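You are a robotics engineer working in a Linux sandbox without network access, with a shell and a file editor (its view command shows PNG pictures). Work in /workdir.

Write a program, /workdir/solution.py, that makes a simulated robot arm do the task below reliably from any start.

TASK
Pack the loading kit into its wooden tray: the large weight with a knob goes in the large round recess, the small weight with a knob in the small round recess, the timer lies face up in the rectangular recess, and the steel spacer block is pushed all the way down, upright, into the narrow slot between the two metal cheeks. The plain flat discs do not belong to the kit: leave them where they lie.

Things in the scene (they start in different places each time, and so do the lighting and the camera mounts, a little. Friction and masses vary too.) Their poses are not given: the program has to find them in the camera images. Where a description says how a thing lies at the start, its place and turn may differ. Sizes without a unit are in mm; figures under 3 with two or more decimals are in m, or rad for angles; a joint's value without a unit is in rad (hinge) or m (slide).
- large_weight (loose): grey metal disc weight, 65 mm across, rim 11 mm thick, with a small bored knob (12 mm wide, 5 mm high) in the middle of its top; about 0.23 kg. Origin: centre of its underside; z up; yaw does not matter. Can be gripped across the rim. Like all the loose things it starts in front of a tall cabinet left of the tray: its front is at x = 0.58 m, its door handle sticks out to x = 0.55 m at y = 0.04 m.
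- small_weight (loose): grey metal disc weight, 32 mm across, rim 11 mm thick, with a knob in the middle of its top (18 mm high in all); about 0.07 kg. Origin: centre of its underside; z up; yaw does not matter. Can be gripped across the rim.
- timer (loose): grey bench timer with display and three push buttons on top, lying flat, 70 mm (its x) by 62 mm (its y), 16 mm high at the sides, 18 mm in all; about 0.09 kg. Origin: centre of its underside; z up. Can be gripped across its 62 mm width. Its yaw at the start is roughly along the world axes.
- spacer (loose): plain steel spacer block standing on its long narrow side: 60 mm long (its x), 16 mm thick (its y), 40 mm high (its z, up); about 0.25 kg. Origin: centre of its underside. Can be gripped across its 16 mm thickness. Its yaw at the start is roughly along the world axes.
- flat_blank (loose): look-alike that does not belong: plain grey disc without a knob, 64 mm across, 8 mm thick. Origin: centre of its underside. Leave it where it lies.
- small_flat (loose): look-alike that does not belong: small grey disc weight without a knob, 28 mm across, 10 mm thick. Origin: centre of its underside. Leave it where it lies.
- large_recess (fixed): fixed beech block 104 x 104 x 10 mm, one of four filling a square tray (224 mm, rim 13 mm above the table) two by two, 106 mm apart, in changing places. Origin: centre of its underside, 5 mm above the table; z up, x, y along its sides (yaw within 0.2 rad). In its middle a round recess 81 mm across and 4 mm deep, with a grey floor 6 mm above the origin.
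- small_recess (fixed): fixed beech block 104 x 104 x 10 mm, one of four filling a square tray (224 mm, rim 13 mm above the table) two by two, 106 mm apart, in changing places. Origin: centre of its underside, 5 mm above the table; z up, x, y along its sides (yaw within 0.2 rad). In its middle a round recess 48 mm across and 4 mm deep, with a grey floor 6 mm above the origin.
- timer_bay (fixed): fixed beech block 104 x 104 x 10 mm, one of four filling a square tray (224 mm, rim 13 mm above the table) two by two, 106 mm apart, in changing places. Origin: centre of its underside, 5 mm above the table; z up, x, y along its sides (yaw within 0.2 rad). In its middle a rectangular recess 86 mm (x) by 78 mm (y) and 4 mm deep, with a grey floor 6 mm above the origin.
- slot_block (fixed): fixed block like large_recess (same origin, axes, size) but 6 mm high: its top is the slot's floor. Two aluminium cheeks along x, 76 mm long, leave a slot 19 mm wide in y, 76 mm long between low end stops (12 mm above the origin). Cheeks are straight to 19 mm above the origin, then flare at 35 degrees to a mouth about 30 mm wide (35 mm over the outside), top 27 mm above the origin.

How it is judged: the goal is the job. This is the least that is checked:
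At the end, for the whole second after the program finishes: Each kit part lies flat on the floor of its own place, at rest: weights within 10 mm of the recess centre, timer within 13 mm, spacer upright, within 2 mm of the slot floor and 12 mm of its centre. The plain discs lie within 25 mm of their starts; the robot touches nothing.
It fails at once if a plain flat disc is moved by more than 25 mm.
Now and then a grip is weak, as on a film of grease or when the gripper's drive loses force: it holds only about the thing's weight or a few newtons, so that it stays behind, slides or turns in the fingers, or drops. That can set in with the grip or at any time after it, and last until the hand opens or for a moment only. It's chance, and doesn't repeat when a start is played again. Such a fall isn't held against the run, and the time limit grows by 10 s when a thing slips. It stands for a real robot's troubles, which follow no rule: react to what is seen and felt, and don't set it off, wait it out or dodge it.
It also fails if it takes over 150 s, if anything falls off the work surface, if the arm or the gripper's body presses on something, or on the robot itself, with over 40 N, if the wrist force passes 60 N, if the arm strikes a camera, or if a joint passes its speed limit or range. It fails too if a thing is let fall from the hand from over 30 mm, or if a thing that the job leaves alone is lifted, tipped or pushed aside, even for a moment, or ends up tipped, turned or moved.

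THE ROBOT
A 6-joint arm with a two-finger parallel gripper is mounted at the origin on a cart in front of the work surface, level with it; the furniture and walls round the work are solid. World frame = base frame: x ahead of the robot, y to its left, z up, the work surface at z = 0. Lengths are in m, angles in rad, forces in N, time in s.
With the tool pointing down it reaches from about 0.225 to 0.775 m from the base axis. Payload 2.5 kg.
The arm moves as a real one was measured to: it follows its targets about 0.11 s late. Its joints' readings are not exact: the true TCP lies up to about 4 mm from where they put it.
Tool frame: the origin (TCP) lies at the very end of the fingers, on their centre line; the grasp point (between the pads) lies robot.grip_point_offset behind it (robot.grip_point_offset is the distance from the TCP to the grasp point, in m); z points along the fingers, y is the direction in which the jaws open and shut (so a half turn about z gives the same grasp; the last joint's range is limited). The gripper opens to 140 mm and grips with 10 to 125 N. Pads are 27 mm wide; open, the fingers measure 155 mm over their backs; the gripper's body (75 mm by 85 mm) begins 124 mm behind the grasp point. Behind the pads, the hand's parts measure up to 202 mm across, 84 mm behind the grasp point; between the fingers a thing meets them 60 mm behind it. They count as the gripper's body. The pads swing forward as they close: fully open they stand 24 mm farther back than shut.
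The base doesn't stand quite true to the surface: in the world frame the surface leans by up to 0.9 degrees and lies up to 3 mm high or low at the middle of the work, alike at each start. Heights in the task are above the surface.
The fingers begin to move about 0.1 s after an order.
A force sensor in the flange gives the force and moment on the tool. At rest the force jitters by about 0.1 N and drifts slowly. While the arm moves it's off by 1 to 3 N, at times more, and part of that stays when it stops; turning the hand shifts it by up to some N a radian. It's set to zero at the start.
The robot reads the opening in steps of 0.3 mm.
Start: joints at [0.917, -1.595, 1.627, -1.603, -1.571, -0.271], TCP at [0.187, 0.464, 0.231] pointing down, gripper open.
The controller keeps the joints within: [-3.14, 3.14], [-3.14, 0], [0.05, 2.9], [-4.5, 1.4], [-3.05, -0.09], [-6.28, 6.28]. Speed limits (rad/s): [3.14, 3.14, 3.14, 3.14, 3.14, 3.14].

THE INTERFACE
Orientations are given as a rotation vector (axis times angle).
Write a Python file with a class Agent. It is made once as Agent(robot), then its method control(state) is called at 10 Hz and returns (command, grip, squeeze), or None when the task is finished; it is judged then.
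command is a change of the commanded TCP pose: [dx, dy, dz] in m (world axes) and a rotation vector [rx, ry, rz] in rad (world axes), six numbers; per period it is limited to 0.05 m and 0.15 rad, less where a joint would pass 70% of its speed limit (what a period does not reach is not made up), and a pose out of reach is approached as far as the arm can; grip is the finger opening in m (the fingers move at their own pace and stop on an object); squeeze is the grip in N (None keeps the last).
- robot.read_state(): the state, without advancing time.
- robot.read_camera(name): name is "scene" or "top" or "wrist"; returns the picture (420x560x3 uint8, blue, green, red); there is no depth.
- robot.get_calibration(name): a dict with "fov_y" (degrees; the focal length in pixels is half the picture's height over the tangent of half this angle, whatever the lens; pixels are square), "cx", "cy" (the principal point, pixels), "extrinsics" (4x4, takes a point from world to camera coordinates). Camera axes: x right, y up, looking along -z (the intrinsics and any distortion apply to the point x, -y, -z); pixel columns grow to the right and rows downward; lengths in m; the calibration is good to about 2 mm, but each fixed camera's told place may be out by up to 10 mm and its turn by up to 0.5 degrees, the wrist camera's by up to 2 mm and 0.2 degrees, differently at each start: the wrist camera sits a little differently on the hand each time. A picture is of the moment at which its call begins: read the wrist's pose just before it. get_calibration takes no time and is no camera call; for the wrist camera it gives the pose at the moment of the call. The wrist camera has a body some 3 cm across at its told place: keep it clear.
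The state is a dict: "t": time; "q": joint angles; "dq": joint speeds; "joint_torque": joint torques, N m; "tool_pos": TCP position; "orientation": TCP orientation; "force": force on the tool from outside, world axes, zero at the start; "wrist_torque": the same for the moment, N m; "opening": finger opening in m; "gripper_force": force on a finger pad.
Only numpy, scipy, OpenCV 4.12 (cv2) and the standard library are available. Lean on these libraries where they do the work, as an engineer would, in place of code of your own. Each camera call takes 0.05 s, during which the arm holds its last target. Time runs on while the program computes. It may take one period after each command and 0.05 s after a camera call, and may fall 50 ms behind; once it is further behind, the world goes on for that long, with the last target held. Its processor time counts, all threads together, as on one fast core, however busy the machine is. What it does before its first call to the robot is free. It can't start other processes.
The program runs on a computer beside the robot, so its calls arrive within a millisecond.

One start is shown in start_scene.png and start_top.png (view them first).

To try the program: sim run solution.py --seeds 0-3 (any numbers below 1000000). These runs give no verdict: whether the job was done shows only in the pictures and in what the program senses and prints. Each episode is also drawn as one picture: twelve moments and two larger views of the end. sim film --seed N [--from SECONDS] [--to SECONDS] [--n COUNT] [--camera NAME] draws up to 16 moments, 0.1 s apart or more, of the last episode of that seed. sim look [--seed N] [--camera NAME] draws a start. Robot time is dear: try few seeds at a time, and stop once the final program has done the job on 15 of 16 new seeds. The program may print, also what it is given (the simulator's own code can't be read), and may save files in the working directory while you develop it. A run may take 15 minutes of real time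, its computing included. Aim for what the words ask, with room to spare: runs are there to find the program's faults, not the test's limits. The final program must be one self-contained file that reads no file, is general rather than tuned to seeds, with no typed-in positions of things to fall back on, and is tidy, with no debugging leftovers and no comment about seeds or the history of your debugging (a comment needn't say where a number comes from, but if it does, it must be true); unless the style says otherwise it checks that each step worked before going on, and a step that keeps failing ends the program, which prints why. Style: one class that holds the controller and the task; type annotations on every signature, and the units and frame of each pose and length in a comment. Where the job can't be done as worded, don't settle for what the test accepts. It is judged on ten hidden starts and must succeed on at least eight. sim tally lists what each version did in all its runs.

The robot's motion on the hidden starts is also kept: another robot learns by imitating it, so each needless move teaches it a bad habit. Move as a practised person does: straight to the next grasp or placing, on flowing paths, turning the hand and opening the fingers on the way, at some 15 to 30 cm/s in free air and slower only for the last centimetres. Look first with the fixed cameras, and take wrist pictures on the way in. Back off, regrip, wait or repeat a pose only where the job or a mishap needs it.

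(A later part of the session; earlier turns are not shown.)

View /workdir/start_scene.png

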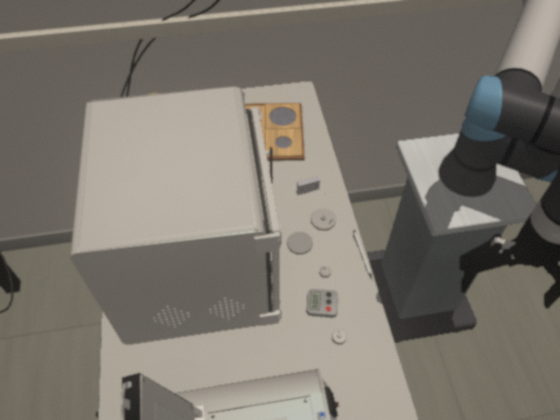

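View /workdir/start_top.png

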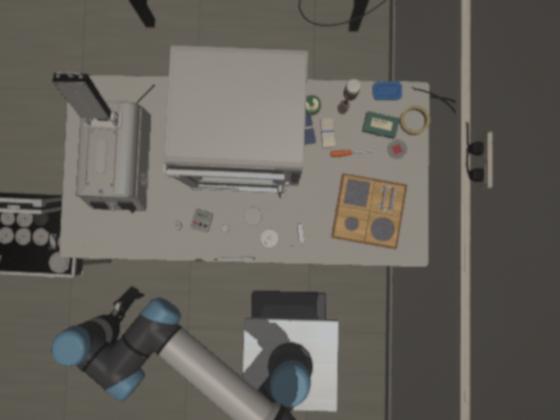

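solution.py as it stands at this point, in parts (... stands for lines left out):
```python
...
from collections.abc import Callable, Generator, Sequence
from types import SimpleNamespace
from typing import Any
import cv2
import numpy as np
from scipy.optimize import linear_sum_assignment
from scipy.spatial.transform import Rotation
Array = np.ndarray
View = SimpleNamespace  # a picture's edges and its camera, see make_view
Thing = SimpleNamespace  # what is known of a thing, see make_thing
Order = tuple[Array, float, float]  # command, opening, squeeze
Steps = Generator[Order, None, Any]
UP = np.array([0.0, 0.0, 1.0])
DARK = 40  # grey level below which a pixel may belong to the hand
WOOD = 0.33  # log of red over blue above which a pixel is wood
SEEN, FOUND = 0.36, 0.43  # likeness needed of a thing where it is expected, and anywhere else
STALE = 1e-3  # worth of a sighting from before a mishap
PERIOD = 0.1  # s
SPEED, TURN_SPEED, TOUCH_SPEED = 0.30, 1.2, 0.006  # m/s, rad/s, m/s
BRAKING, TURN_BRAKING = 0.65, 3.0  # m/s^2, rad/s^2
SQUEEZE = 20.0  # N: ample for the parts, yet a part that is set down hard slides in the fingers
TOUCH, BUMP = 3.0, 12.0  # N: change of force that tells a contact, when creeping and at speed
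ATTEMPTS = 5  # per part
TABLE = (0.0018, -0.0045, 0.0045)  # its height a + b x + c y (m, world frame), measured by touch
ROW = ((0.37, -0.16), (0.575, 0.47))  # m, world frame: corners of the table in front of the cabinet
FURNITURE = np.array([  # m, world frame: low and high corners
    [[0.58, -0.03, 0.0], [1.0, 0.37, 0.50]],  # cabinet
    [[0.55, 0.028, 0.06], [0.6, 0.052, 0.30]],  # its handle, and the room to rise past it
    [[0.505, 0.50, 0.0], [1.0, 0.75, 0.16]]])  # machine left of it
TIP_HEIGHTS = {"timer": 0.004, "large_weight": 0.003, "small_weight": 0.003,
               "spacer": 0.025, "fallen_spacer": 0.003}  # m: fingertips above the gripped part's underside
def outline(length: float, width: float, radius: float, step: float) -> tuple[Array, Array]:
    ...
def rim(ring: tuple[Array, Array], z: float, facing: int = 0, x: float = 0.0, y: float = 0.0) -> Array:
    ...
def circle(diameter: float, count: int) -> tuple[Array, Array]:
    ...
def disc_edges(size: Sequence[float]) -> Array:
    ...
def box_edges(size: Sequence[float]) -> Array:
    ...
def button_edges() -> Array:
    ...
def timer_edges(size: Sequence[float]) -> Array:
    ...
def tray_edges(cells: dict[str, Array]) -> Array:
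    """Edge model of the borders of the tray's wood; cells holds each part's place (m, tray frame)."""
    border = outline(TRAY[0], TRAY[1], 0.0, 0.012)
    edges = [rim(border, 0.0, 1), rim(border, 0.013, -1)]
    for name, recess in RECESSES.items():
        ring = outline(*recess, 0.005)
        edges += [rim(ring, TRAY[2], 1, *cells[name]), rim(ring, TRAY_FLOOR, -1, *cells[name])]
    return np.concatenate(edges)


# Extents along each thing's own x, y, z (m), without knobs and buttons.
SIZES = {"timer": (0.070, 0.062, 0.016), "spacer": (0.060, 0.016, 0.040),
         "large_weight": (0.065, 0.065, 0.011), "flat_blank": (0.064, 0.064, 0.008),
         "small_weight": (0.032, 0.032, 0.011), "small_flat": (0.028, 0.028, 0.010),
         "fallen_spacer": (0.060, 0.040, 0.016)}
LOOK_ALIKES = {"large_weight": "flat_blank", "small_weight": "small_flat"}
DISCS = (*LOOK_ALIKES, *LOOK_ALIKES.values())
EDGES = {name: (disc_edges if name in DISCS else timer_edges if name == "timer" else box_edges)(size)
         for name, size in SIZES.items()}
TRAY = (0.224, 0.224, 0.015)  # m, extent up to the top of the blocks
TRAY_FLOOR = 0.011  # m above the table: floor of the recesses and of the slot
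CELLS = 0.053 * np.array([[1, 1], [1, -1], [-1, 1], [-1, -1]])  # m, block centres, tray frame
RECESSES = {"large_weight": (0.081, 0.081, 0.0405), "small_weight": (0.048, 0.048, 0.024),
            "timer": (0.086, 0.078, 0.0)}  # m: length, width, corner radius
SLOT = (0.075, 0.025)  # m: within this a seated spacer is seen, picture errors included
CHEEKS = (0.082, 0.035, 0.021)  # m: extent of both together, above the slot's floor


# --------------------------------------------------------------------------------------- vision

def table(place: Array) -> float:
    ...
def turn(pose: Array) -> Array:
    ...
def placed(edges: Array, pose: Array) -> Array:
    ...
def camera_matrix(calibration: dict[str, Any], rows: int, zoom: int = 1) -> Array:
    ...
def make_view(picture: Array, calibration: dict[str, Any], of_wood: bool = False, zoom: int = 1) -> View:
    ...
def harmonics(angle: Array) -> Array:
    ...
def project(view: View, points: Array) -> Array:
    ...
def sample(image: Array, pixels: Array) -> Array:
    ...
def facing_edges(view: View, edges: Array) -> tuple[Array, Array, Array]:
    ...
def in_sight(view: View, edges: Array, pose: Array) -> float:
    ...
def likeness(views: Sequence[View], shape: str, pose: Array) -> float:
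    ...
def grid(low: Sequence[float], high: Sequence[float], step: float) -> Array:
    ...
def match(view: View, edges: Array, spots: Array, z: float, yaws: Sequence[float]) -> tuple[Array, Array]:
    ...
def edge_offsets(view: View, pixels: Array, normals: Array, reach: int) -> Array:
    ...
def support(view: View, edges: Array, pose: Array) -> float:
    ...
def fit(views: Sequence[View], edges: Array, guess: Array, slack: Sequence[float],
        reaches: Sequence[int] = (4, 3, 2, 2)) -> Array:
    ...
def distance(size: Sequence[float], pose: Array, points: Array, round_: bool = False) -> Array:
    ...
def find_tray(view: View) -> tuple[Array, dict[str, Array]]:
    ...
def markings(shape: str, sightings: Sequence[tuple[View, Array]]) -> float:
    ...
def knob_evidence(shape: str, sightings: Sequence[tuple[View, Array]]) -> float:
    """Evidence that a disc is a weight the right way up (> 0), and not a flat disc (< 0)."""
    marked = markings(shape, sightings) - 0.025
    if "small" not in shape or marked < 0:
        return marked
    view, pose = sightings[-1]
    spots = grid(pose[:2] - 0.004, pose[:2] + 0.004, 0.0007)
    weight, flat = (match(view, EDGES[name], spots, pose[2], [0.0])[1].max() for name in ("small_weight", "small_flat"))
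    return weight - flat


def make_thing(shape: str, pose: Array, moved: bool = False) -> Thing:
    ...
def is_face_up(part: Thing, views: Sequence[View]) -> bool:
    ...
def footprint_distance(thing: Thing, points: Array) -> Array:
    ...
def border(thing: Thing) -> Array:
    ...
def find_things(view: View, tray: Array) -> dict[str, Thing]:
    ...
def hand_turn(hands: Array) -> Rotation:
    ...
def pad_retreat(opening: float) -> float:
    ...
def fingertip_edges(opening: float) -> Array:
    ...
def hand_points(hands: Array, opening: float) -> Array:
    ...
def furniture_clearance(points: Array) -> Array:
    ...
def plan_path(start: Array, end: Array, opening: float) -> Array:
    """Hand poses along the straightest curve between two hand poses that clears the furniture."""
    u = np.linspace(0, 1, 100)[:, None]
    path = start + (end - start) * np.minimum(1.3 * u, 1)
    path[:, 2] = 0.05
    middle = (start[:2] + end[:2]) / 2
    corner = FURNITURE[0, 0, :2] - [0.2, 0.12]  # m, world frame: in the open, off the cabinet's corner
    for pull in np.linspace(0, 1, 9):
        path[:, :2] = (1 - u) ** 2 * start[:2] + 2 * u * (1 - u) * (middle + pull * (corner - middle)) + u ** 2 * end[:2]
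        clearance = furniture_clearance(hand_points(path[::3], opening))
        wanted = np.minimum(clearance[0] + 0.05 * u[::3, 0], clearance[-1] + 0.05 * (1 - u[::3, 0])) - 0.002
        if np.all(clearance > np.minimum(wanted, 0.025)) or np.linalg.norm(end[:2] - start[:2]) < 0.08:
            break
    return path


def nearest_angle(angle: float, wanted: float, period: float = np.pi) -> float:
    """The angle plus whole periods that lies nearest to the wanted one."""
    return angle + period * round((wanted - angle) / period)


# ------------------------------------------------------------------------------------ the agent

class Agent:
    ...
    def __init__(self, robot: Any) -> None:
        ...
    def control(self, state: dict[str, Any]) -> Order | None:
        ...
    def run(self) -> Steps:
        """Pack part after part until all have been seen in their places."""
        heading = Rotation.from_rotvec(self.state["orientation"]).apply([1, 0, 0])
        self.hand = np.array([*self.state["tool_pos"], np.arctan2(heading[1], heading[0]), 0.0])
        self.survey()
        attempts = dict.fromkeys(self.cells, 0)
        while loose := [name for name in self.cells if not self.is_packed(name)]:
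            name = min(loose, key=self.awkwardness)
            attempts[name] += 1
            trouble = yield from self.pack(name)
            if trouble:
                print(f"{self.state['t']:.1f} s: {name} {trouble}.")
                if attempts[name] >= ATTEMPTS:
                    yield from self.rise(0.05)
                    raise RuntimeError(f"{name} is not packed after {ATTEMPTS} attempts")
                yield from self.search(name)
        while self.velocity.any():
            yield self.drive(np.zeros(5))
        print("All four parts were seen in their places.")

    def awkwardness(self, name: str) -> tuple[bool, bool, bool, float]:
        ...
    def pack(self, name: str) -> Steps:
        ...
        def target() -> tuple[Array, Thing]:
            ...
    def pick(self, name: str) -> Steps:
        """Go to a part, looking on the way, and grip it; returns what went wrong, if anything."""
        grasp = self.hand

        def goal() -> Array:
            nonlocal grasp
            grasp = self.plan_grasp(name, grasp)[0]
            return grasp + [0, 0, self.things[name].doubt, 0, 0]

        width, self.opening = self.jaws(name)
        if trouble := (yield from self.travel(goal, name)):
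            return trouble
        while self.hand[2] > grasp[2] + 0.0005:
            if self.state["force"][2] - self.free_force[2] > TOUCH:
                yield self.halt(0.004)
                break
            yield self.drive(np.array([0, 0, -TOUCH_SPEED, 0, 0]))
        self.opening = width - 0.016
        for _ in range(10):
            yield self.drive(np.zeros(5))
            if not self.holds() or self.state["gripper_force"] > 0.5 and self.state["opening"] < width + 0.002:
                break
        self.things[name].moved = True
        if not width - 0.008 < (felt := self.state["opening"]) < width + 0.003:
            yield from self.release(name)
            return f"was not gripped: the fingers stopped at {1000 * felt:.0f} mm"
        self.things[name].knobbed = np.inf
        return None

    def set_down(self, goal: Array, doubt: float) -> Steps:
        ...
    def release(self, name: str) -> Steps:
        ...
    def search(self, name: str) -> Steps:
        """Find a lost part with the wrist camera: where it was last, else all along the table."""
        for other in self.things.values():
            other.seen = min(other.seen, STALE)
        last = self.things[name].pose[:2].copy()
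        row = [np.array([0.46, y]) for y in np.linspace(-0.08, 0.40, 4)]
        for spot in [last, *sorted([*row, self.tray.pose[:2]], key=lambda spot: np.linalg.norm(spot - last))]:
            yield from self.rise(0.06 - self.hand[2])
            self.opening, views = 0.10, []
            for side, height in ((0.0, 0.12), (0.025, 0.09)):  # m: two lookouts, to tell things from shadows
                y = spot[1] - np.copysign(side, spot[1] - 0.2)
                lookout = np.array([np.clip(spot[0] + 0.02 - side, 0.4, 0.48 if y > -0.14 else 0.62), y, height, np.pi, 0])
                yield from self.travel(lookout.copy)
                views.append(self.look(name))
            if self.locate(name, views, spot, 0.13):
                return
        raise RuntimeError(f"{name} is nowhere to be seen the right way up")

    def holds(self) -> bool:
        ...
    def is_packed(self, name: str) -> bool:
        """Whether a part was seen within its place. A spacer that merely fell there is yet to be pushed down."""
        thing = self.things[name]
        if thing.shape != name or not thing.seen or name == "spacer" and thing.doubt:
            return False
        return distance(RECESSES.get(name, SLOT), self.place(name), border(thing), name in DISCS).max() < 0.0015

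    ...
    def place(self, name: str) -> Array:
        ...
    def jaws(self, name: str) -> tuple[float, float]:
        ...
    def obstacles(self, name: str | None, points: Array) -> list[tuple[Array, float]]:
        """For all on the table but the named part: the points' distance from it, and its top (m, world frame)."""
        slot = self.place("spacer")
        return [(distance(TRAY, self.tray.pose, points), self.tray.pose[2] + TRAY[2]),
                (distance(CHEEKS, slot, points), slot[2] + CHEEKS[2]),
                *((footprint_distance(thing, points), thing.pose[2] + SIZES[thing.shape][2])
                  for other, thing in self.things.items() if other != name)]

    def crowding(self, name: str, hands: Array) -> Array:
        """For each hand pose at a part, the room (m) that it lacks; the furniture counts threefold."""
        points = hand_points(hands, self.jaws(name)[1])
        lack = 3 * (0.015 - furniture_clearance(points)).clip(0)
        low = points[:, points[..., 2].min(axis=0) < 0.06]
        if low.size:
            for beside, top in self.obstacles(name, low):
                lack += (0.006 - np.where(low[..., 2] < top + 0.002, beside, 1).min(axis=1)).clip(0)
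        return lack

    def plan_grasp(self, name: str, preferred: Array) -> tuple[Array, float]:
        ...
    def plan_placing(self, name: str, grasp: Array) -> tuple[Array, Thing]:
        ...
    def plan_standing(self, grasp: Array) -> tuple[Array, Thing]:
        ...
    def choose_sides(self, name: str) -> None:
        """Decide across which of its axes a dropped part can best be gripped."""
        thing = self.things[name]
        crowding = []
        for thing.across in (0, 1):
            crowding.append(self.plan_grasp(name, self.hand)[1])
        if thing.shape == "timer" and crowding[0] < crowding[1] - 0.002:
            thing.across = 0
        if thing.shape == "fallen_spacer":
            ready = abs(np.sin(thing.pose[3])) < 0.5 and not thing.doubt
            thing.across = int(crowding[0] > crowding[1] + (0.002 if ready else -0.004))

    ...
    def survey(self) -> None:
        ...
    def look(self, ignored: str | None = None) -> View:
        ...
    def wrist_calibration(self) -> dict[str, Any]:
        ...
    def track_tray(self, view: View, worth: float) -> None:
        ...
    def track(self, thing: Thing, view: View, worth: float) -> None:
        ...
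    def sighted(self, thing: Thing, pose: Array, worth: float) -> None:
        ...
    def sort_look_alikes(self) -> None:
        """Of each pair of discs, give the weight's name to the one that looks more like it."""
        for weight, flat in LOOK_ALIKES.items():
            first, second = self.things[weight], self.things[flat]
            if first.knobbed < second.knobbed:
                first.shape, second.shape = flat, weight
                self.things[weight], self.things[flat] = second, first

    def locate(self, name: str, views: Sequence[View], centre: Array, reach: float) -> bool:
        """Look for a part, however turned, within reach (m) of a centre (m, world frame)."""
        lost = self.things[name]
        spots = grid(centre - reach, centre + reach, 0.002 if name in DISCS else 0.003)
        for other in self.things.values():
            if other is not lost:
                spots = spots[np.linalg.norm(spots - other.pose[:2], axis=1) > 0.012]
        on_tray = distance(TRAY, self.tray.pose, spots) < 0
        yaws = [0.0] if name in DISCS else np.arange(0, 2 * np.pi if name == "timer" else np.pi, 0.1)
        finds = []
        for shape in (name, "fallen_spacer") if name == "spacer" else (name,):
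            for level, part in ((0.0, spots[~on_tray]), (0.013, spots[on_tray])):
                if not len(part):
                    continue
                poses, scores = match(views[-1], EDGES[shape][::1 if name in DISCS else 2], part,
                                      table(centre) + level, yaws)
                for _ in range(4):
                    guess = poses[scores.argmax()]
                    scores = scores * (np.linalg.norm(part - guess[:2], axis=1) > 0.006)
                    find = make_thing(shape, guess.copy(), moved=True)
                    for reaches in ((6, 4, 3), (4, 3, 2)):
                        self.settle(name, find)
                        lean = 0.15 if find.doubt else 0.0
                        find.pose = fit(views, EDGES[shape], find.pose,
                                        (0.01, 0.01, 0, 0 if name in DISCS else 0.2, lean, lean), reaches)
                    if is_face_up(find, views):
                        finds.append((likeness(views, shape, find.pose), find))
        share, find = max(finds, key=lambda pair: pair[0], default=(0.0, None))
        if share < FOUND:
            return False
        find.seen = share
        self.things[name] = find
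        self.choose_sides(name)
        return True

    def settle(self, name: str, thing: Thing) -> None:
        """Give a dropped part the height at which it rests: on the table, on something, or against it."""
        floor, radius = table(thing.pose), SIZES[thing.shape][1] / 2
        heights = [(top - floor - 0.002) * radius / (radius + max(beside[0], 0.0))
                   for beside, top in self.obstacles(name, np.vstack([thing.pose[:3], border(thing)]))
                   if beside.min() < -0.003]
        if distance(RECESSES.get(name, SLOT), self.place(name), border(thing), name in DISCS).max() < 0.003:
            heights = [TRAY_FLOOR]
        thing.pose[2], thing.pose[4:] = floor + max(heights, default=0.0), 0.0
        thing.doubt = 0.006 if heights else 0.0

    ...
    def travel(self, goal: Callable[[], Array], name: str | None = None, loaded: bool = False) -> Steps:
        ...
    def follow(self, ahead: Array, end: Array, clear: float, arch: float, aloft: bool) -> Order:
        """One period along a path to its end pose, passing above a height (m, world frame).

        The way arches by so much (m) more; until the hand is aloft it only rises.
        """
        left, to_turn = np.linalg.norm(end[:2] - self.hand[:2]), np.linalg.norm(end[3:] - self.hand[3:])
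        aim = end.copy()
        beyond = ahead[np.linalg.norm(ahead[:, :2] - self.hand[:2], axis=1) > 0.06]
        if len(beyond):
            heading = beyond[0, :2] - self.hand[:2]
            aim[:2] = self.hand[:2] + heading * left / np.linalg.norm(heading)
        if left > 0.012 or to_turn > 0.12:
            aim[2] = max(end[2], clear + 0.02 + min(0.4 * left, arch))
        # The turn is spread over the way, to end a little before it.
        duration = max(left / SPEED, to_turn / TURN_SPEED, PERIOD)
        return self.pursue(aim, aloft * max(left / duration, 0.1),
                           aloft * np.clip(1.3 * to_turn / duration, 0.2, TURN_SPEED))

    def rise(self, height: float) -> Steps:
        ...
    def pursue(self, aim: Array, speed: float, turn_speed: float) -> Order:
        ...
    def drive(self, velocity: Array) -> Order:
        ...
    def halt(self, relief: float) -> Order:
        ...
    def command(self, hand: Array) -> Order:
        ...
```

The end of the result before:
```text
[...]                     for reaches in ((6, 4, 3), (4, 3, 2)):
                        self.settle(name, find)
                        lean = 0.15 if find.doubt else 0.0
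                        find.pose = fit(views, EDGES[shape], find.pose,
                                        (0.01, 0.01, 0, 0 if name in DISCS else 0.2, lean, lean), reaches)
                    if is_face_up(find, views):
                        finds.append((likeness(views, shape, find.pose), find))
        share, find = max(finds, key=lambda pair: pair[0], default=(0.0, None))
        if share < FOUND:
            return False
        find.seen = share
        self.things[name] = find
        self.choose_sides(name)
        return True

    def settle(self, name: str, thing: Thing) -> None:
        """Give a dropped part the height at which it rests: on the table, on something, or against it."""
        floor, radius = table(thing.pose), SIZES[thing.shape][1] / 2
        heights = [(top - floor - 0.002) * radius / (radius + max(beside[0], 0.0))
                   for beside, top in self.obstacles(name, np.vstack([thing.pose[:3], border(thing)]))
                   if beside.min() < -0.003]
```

```bash
cd /workdir; sim film --seed 20 --from 36.9 --to 38.0 --n 12 --camera wrist | tee o.txt; cp $(awk '{print $2}' o.txt) w.png
```

View /workdir/w.png

```text
picture: /workdir/pics/part_1_20.png
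```

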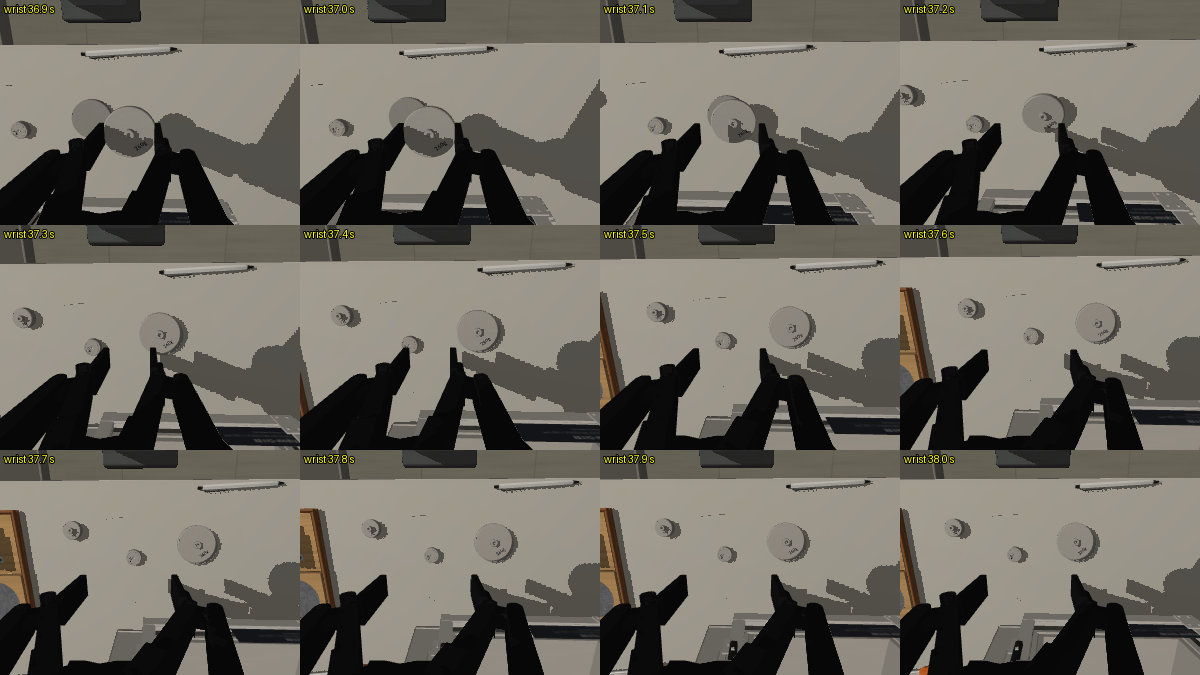

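```bash
cd /workdir; cat ed.py - > e11.py <<'E'
rep("ATTEMPTS = 5","ATTEMPTS = 6")
between("            attempts[name] += 1","        while self.velocity.any()",'''            attempts[name] += 1
            if attempts[name] > ATTEMPTS:
                raise RuntimeError(f"{name} is not packed after {ATTEMPTS} attempts")
            if trouble := (yield from self.pack(name)):
                print(f"{self.state['t']:.1f} s: {name} {trouble}.")
                yield from self.search(name)
''')
rep("        self.things[name].moved = True\n","        self.things[name].moved, self.things[name].knobbed = True, np.inf\n")
rep("        self.things[name].knobbed = np.inf\n        return","        return")
rep("np.minimum(1.3 * u, 1)","(1 - (1 - u) ** TURN_LEAD)");rep("1.3 * to_turn","TURN_LEAD * to_turn")
rep("BRAKING, TURN_BRAKING =","TURN_LEAD = 1.3  # a turn is spread over the way, at this multiple of an even pace\nBRAKING, TURN_BRAKING =")
rep('''        # The turn is spread over the way, to end a little before it.
''','''        if abs(end[3] - self.hand[3]) > 0.15:  # leaning away from the camera, a turn would sweep the cabinet
            aim[4] = max(aim[4], 0.0)
            aim[3] = aim[3] if self.hand[4] > -0.1 else self.hand[3]
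''')
between("    def crowding(","        low = points",'''    def crowding(self, name: str, hands: Array) -> Array:
        """For each hand pose at a part, the room (m) that it lacks; the furniture counts far more."""
        points = hand_points(hands, self.jaws(name)[1])
        clearance = furniture_clearance(points)
        lack = 3 * (0.015 - clearance).clip(0) + 30 * (0.008 - clearance).clip(0)
''')
between("            for side, height in","                views.append",'''            for side, height in ((0.0, 0.12), (0.025, 0.09)):  # m: two lookouts, to tell things from shadows
                y = spot[1] - np.copysign(side, spot[1] - 0.2)
                x = np.clip(spot[0] + 0.02 - side, 0.4, 0.46 if y > -0.14 else 0.62)  # clear of the cabinet
                yield from self.travel(lambda: np.array([x, y, height, np.pi, 0.0]))
''')
rep("self.opening, views = 0.10, []","self.opening, views = 0.09, []")
between("    def locate(","        on_tray =",'''    def locate(self, name: str, views: Sequence[View], centre: Array) -> bool:
        """Look for a part, however turned, in views of the area round a centre (m, world frame)."""
        spots = grid(centre - 0.13, centre + 0.13, 0.002 if name in DISCS else 0.003)
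''')
rep("self.locate(name, views, spot, 0.13)","self.locate(name, views, spot)")
between("            for level, part in","        share, find = max",'''            for level, area in ((0.0, spots[~on_tray]), (0.013, spots[on_tray])):  # m above the table
                if not len(area):
                    continue
                poses, scores = match(views[-1], EDGES[shape][::1 if name in DISCS else 2], area,
                                      table(centre) + level, yaws)
                for _ in range(6):
                    find = make_thing(shape, poses[scores.argmax()].copy(), moved=True)
                    scores *= np.linalg.norm(area - find.pose[:2], axis=1) > 0.008
                    self.settle(name, find, views)
                    if is_face_up(find, views):
                        finds.append((likeness(views, shape, find.pose), find))
''')
between("    def settle(","    # Moving",'''    def settle(self, name: str, thing: Thing, views: Sequence[View]) -> None:
        """Fit a dropped part at the height at which it must rest: on the table, on something or against it."""
        floor, radius = table(thing.pose), SIZES[thing.shape][1] / 2
        for reaches in ((6, 4, 3), (4, 3, 2)):
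            # Heights (m above the table) err on the low side, as too shallow a grip is the worse mistake.
            heights = [0.87 * (top - floor) * radius / (radius + max(beside[0], 0.0)) - 0.003 * (beside[0] > 0)
                       for beside, top in self.obstacles(name, np.vstack([thing.pose[:3], border(thing)]))
                       if beside.min() < -0.003]
            thing.doubt, lean = (0.006, 0.15) if heights else (0.0, 0.0)
            if self.overhang(name, thing) < 0.002:
                heights, lean = [TRAY_FLOOR], 0.0
            thing.pose[2], thing.pose[4:] = floor + max([0.0, *heights]), 0.0
            thing.pose = fit(views, EDGES[thing.shape], thing.pose,
                             (0.01, 0.01, 0, 0 if name in DISCS else 0.2, lean, lean), reaches)

''')
rep('''        return distance(RECESSES.get(name, SLOT), self.place(name), border(thing), name in DISCS).max() < 0.0015
''','''        return self.overhang(name, thing) < (-0.002 if thing.doubt else 0.0)

    def overhang(self, name: str, thing: Thing) -> float:
        """How far (m) a thing reaches beyond the named part's place; negative if it is all inside."""
        return distance(RECESSES.get(name, SLOT), self.place(name), border(thing), name in DISCS).max()
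''')
rep("SLOT = (0.075, 0.025)","SLOT = (0.076, 0.027)")
rep('''        for thing.across in (0, 1):
            crowding.append(self.plan_grasp(name, self.hand)[1])
''','''        for axis in (0, 1):
            thing.across = axis
            crowding.append(self.plan_grasp(name, self.hand)[1])
''')
rep("ready = abs(np.sin(thing.pose[3])) < 0.5 and not thing.doubt","ready = abs(np.sin(thing.pose[3])) < 0.5 and not thing.doubt  # lies well for standing up")
rep('''def nearest_angle(angle: float, wanted: float, period: float = np.pi) -> float:
    """The angle plus whole periods that lies nearest to the wanted one."""
    return angle + period * round((wanted - angle) / period)''','''def nearest_angle(angle: float, wanted: float) -> float:
    """The angle (rad) plus the half turns that bring it nearest to the wanted one."""
    return angle + np.pi * round((wanted - angle) / np.pi)''')
rep('''        path[:, :2] = (1 - u) ** 2 * start[:2] + 2 * u * (1 - u) * (middle + pull * (corner - middle)) + u ** 2 * end[:2]
''','''        bend = middle + pull * (corner - middle)
        path[:, :2] = (1 - u) ** 2 * start[:2] + 2 * u * (1 - u) * bend + u ** 2 * end[:2]
''')
rep('''    weight, flat = (match(view, EDGES[name], spots, pose[2], [0.0])[1].max() for name in ("small_weight", "small_flat"))''','''    weight, flat = (match(view, EDGES[name], spots, pose[2], [0.0])[1].max()
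                    for name in ("small_weight", "small_flat"))''')
save()
E
python3 e11.py; cat dev.py inj.py > devi.py; sim run devi.py --seeds 20-23; awk 'length>120' solution.py
```

```text
seed 20: ran (57.59 s, 1.29 s of it while the program computed)
  peaks (forces smoothed over 0.04 s; joint_speed as a share of its limit): {'wrist_N': 9.01, 'joint_speed': 0.55}
  printed:
    log 0.4884
      INJECT timer 6.1 [ 0.4474 -0.3103  0.0594]
      weak 6.3
    6.5 s: timer slipped out of the fingers.
      locate 9 (array([ 0.4498, -0.3362]),) True timer [ 0.4481 -0.3324  0.0113  6.0577  0.0224  0.0572] 0.72
      t12.6 w61.0 touch2.0 Fmax[1.8 1.4 8.2] hand[ 0.45 -0.34  0.01  3.15  0.  ] d(0.006,)
      INJECT spacer 19.1 [ 0.4526 -0.1314  0.0861]
      weak 19.3
    19.5 s: spacer slipped out of the fingers.
      locate 15 (array([ 0.4508, -0.1874]),) True fallen_spacer [ 0.488  -0.1437 -0.001   0.18   -0.     -0.    ] 0.59
      t26.7 w58.6 touch2.0 Fmax[1.  1.4 5.9] hand[0.41 0.06 0.02 1.57 0.79] d(0.0,)
      locate 19 (array([0.41, 0.06]),) True spacer [ 0.4123  0.0602  0.0002  0.005  -0.      0.    ] 0.58
      t34.1 w14.9 touch-0.6 Fmax[0.6 1.4 5.4] hand[ 0.45 -0.23  0.03  3.15  0.  ] d(0.0,)
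      INJECT large_weight 38.0 [0.4538 0.15   0.077 ]
      weak 38.2
    38.4 s: large_weight slipped out of the fingers.
      locate 25 (array([0.4604, 0.0906]),) True large_weight [0.4461 0.1271 0.0073 0.     0.0903 0.0091] 0.7
      t46.1 w60.3 touch-0.2 Fmax[0.9 1.  8.4] hand[ 0.56 -0.23  0.01  3.14  0.  ] d(0.006,)
      INJECT small_weight 49.3 [ 0.4881 -0.2095  0.0802]
      weak 49.5
    49.7 s: small_weight slipped out of the fingers.
      locate 30 (array([ 0.516 , -0.2623]),) True small_weight [ 0.5139 -0.1401 -0.0011 -0.     -0.      0.    ] 0.75
      t55.3 w29.5 touch-0.2 Fmax[1.3 2.3 4.7] hand[ 0.56 -0.34  0.01  3.14  0.  ] d(0.0,)
    All four parts were seen in their places.
    {'large_weight': [0.1, 0.2], 'small_weight': [1.8, -0.8], 'timer': [2.0, 0.2], 'spacer': [0.1, -0.5]}
seed 21: ran (57.37 s, 3.22 s of it while the program computed)
  peaks (forces smoothed over 0.04 s; joint_speed as a share of its limit): {'wrist_N': 10.08, 'joint_speed': 0.56}
  printed:
    log 0.5228
      INJECT timer 4.8 [ 0.4627 -0.1668  0.0595]
      weak 5.0
    5.3 s: timer slipped out of the fingers.
      locate 10 (array([ 0.4665, -0.2255]),) True timer [ 0.3737 -0.1551 -0.0006  2.9803 -0.      0.    ] 0.5
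      t10.6 w61.0 touch-0.3 Fmax[2.  1.7 8.6] hand[ 0.47 -0.28  0.01  2.98 -0.  ] d(0.0,)
      INJECT spacer 16.9 [ 0.4867 -0.1453  0.0838]
      weak 17.1
    17.3 s: spacer slipped out of the fingers.
      locate 16 (array([ 0.4891, -0.1714]),) False spacer [ 0.4891 -0.1714  0.0017  0.0562  0.      0.    ] 0.02
      locate 18 (array([ 0.5332, -0.2373]),) True fallen_spacer [ 0.4877 -0.2836  0.0219  1.4063  0.1322 -0.0308] 0.52
    23.6 s: spacer was not gripped: the fingers stopped at 24 mm.
      locate 21 (array([ 0.4877, -0.2836]),) True fallen_spacer [ 0.4481 -0.2702  0.0219  1.3914  0.0905 -0.0528] 0.43
    29.6 s: spacer was not gripped: the fingers stopped at 24 mm.
      locate 24 (array([ 0.4481, -0.2702]),) False fallen_spacer [ 0.4481 -0.2702  0.0219  1.3914  0.0905 -0.0528] 0.21
      locate 26 (array([ 0.5329, -0.2371]),) True fallen_spacer [ 0.4875 -0.2836  0.0219  1.4152  0.1363 -0.038 ] 0.54
    37.1 s: spacer was not gripped: the fingers stopped at 24 mm.
      locate 29 (array([ 0.4875, -0.2836]),) False fallen_spacer [ 0.4875 -0.2836  0.0219  1.4152  0.1363 -0.038 ] 0.29
      locate 31 (array([ 0.533 , -0.2375]),) True fallen_spacer [ 0.4876 -0.2836  0.0219  1.4107  0.1307 -0.0497] 0.55
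    44.5 s: spacer was not gripped: the fingers stopped at 24 mm.
      locate 34 (array([ 0.4876, -0.2836]),) False fallen_spacer [ 0.4876 -0.2836  0.0219  1.4107  0.1307 -0.0497] 0.28
      locate 36 (array([ 0.533 , -0.2375]),) True fallen_spacer [ 0.4875 -0.2836  0.0219  1.4128  0.1345 -0.0524] 0.55
    52.0 s: spacer was not gripped: the fingers stopped at 24 mm.
      locate 39 (array([ 0.4875, -0.2836]),) False fallen_spacer [ 0.4875 -0.2836  0.0219  1.4128  0.1345 -0.0524] 0.31
      locate 41 (array([ 0.533 , -0.2376]),) True fallen_spacer [ 0.4873 -0.2837  0.0219  1.4149  0.1352 -0.053 ] 0.55
    Giving up: spacer is not packed after 6 attempts.
    {'large_weight': [-113.7, 145.6], 'small_weight': [-162.7, 390.6], 'timer': [1.9, 0.4], 'spacer': [-1.8, -107.0]}
seed 22: ran (53.02 s, 1.47 s of it while the program computed)
  peaks (forces smoothed over 0.04 s; joint_speed as a share of its limit): {'wrist_N': 10.1, 'joint_speed': 0.5}
  printed:
    log 0.5106
      INJECT timer 5.2 [ 0.4893 -0.0117  0.0487]
      weak 5.4
    5.6 s: timer slipped out of the fingers.
      locate 8 (array([ 0.5068, -0.0685]),) True timer [ 0.4912 -0.0065 -0.0004  0.0991  0.      0.    ] 0.73
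      t11.1 w61.0 touch-0.1 Fmax[2.5 1.1 9.1] hand[ 0.59 -0.18  0.01  3.21  0.  ] d(0.0,)
      INJECT large_weight 15.7 [0.4576 0.1161 0.0595]
      weak 15.9
    16.1 s: large_weight slipped out of the fingers.
      locate 14 (array([0.4632, 0.0567]),) True large_weight [0.4537 0.0906 0.0002 0.     0.     0.    ] 0.61
      t22.0 w60.3 touch-0.2 Fmax[3.  2.6 9.9] hand[ 0.48 -0.18  0.01  4.04  0.  ] d(0.0,)
      INJECT spacer 26.1 [0.4742 0.055  0.0833]
      weak 26.3
    26.5 s: spacer slipped out of the fingers.
      locate 19 (array([ 0.4686, -0.0044]),) True fallen_spacer [ 0.4826  0.0094 -0.0003  0.3717 -0.      0.    ] 0.61
      t33.6 w58.6 touch0.4 Fmax[1.4 1.2 9.5] hand[ 0.47 -0.04  0.02  1.57 -0.79] d(0.0,)
      locate 23 (array([ 0.47, -0.04]),) True spacer [ 0.4719 -0.0402 -0.0005  0.0049 -0.      0.    ] 0.62
      t41.0 w14.6 touch2.7 Fmax[ 1.1  2.  10.2] hand[ 0.49 -0.29  0.04  3.21  0.  ] d(0.0,)
      INJECT small_weight 44.4 [ 0.4756 -0.0288  0.0797]
      weak 44.6
    44.8 s: small_weight slipped out of the fingers.
      locate 29 (array([ 0.5019, -0.0822]),) True small_weight [ 0.4677  0.005  -0.0003 -0.     -0.     -0.    ] 0.58
      t50.7 w28.5 touch0.1 Fmax[1.7 1.2 4.5] hand[ 0.6  -0.28  0.01  3.14  0.  ] d(0.0,)
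    All four parts were seen in their places.
    {'large_weight': [1.9, 0.1], 'small_weight': [6.1, -2.5], 'timer': [0.7, 0.4], 'spacer': [2.0, 2.2]}
seed 23: ran (24.62 s, 1.18 s of it while the program computed)
  peaks (forces smoothed over 0.04 s; joint_speed as a share of its limit): {'wrist_N': 5.41, 'joint_speed': 0.53}
  printed:
    log 0.4873
    3.7 s: large_weight slipped out of the fingers.
      locate 8 (array([0.4947, 0.2024]),) True large_weight [0.4942 0.2185 0.0006 0.     0.     0.    ] 0.69
      INJECT large_weight 7.7 [ 0.5027 -0.1268  0.0606]
      weak 8.0
    8.2 s: large_weight slipped out of the fingers.
      locate 14 (array([ 0.5309, -0.1664]),) True large_weight [ 0.5571 -0.0637  0.006   0.      0.081  -0.0895] 0.56
    12.1 s: large_weight was not gripped: the fingers stopped at 49 mm.
      locate 17 (array([ 0.5571, -0.0637]),) False large_weight [ 0.5571 -0.0637  0.006   0.      0.081  -0.0895] 0.27
      locate 19 (array([ 0.46, -0.08]),) False large_weight [ 0.5571 -0.0637  0.006   0.      0.081  -0.0895] 0.3
      locate 21 (array([0.46, 0.08]),) False large_weight [ 0.5571 -0.0637  0.006   0.      0.081  -0.0895] 0.01
      locate 23 (array([ 0.4872, -0.2327]),) False large_weight [ 0.5571 -0.0637  0.006   0.      0.081  -0.0895] 0.37
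      locate 25 (array([0.46, 0.24]),) False large_weight [ 0.5571 -0.0637  0.006   0.      0.081  -0.0895] 0.04
      locate 27 (array([0.46, 0.4 ]),) False large_weight [ 0.5571 -0.0637  0.006   0.      0.081  -0.0895] 0.0
    Giving up: large_weight is nowhere to be seen the right way up.
    {'large_weight': [9.4, 124.2], 'small_weight': [11.9, 557.8], 'timer': [-80.9, 418.0], 'spacer': [-20.6, 168.3]}
seed 20 drawn, picture: /workdir/pics/film_67_20.png
seed 21 drawn, picture: /workdir/pics/film_67_21.png
seed 22 drawn, picture: /workdir/pics/film_67_22.png
seed 23 drawn, picture: /workdir/pics/film_67_23.png
4 run
    return np.array([[[x, side * half, z], [1, 0, 0], UP, UP] for side in (-1, 1) for x in np.linspace(-0.01, 0.008, 12)]
```

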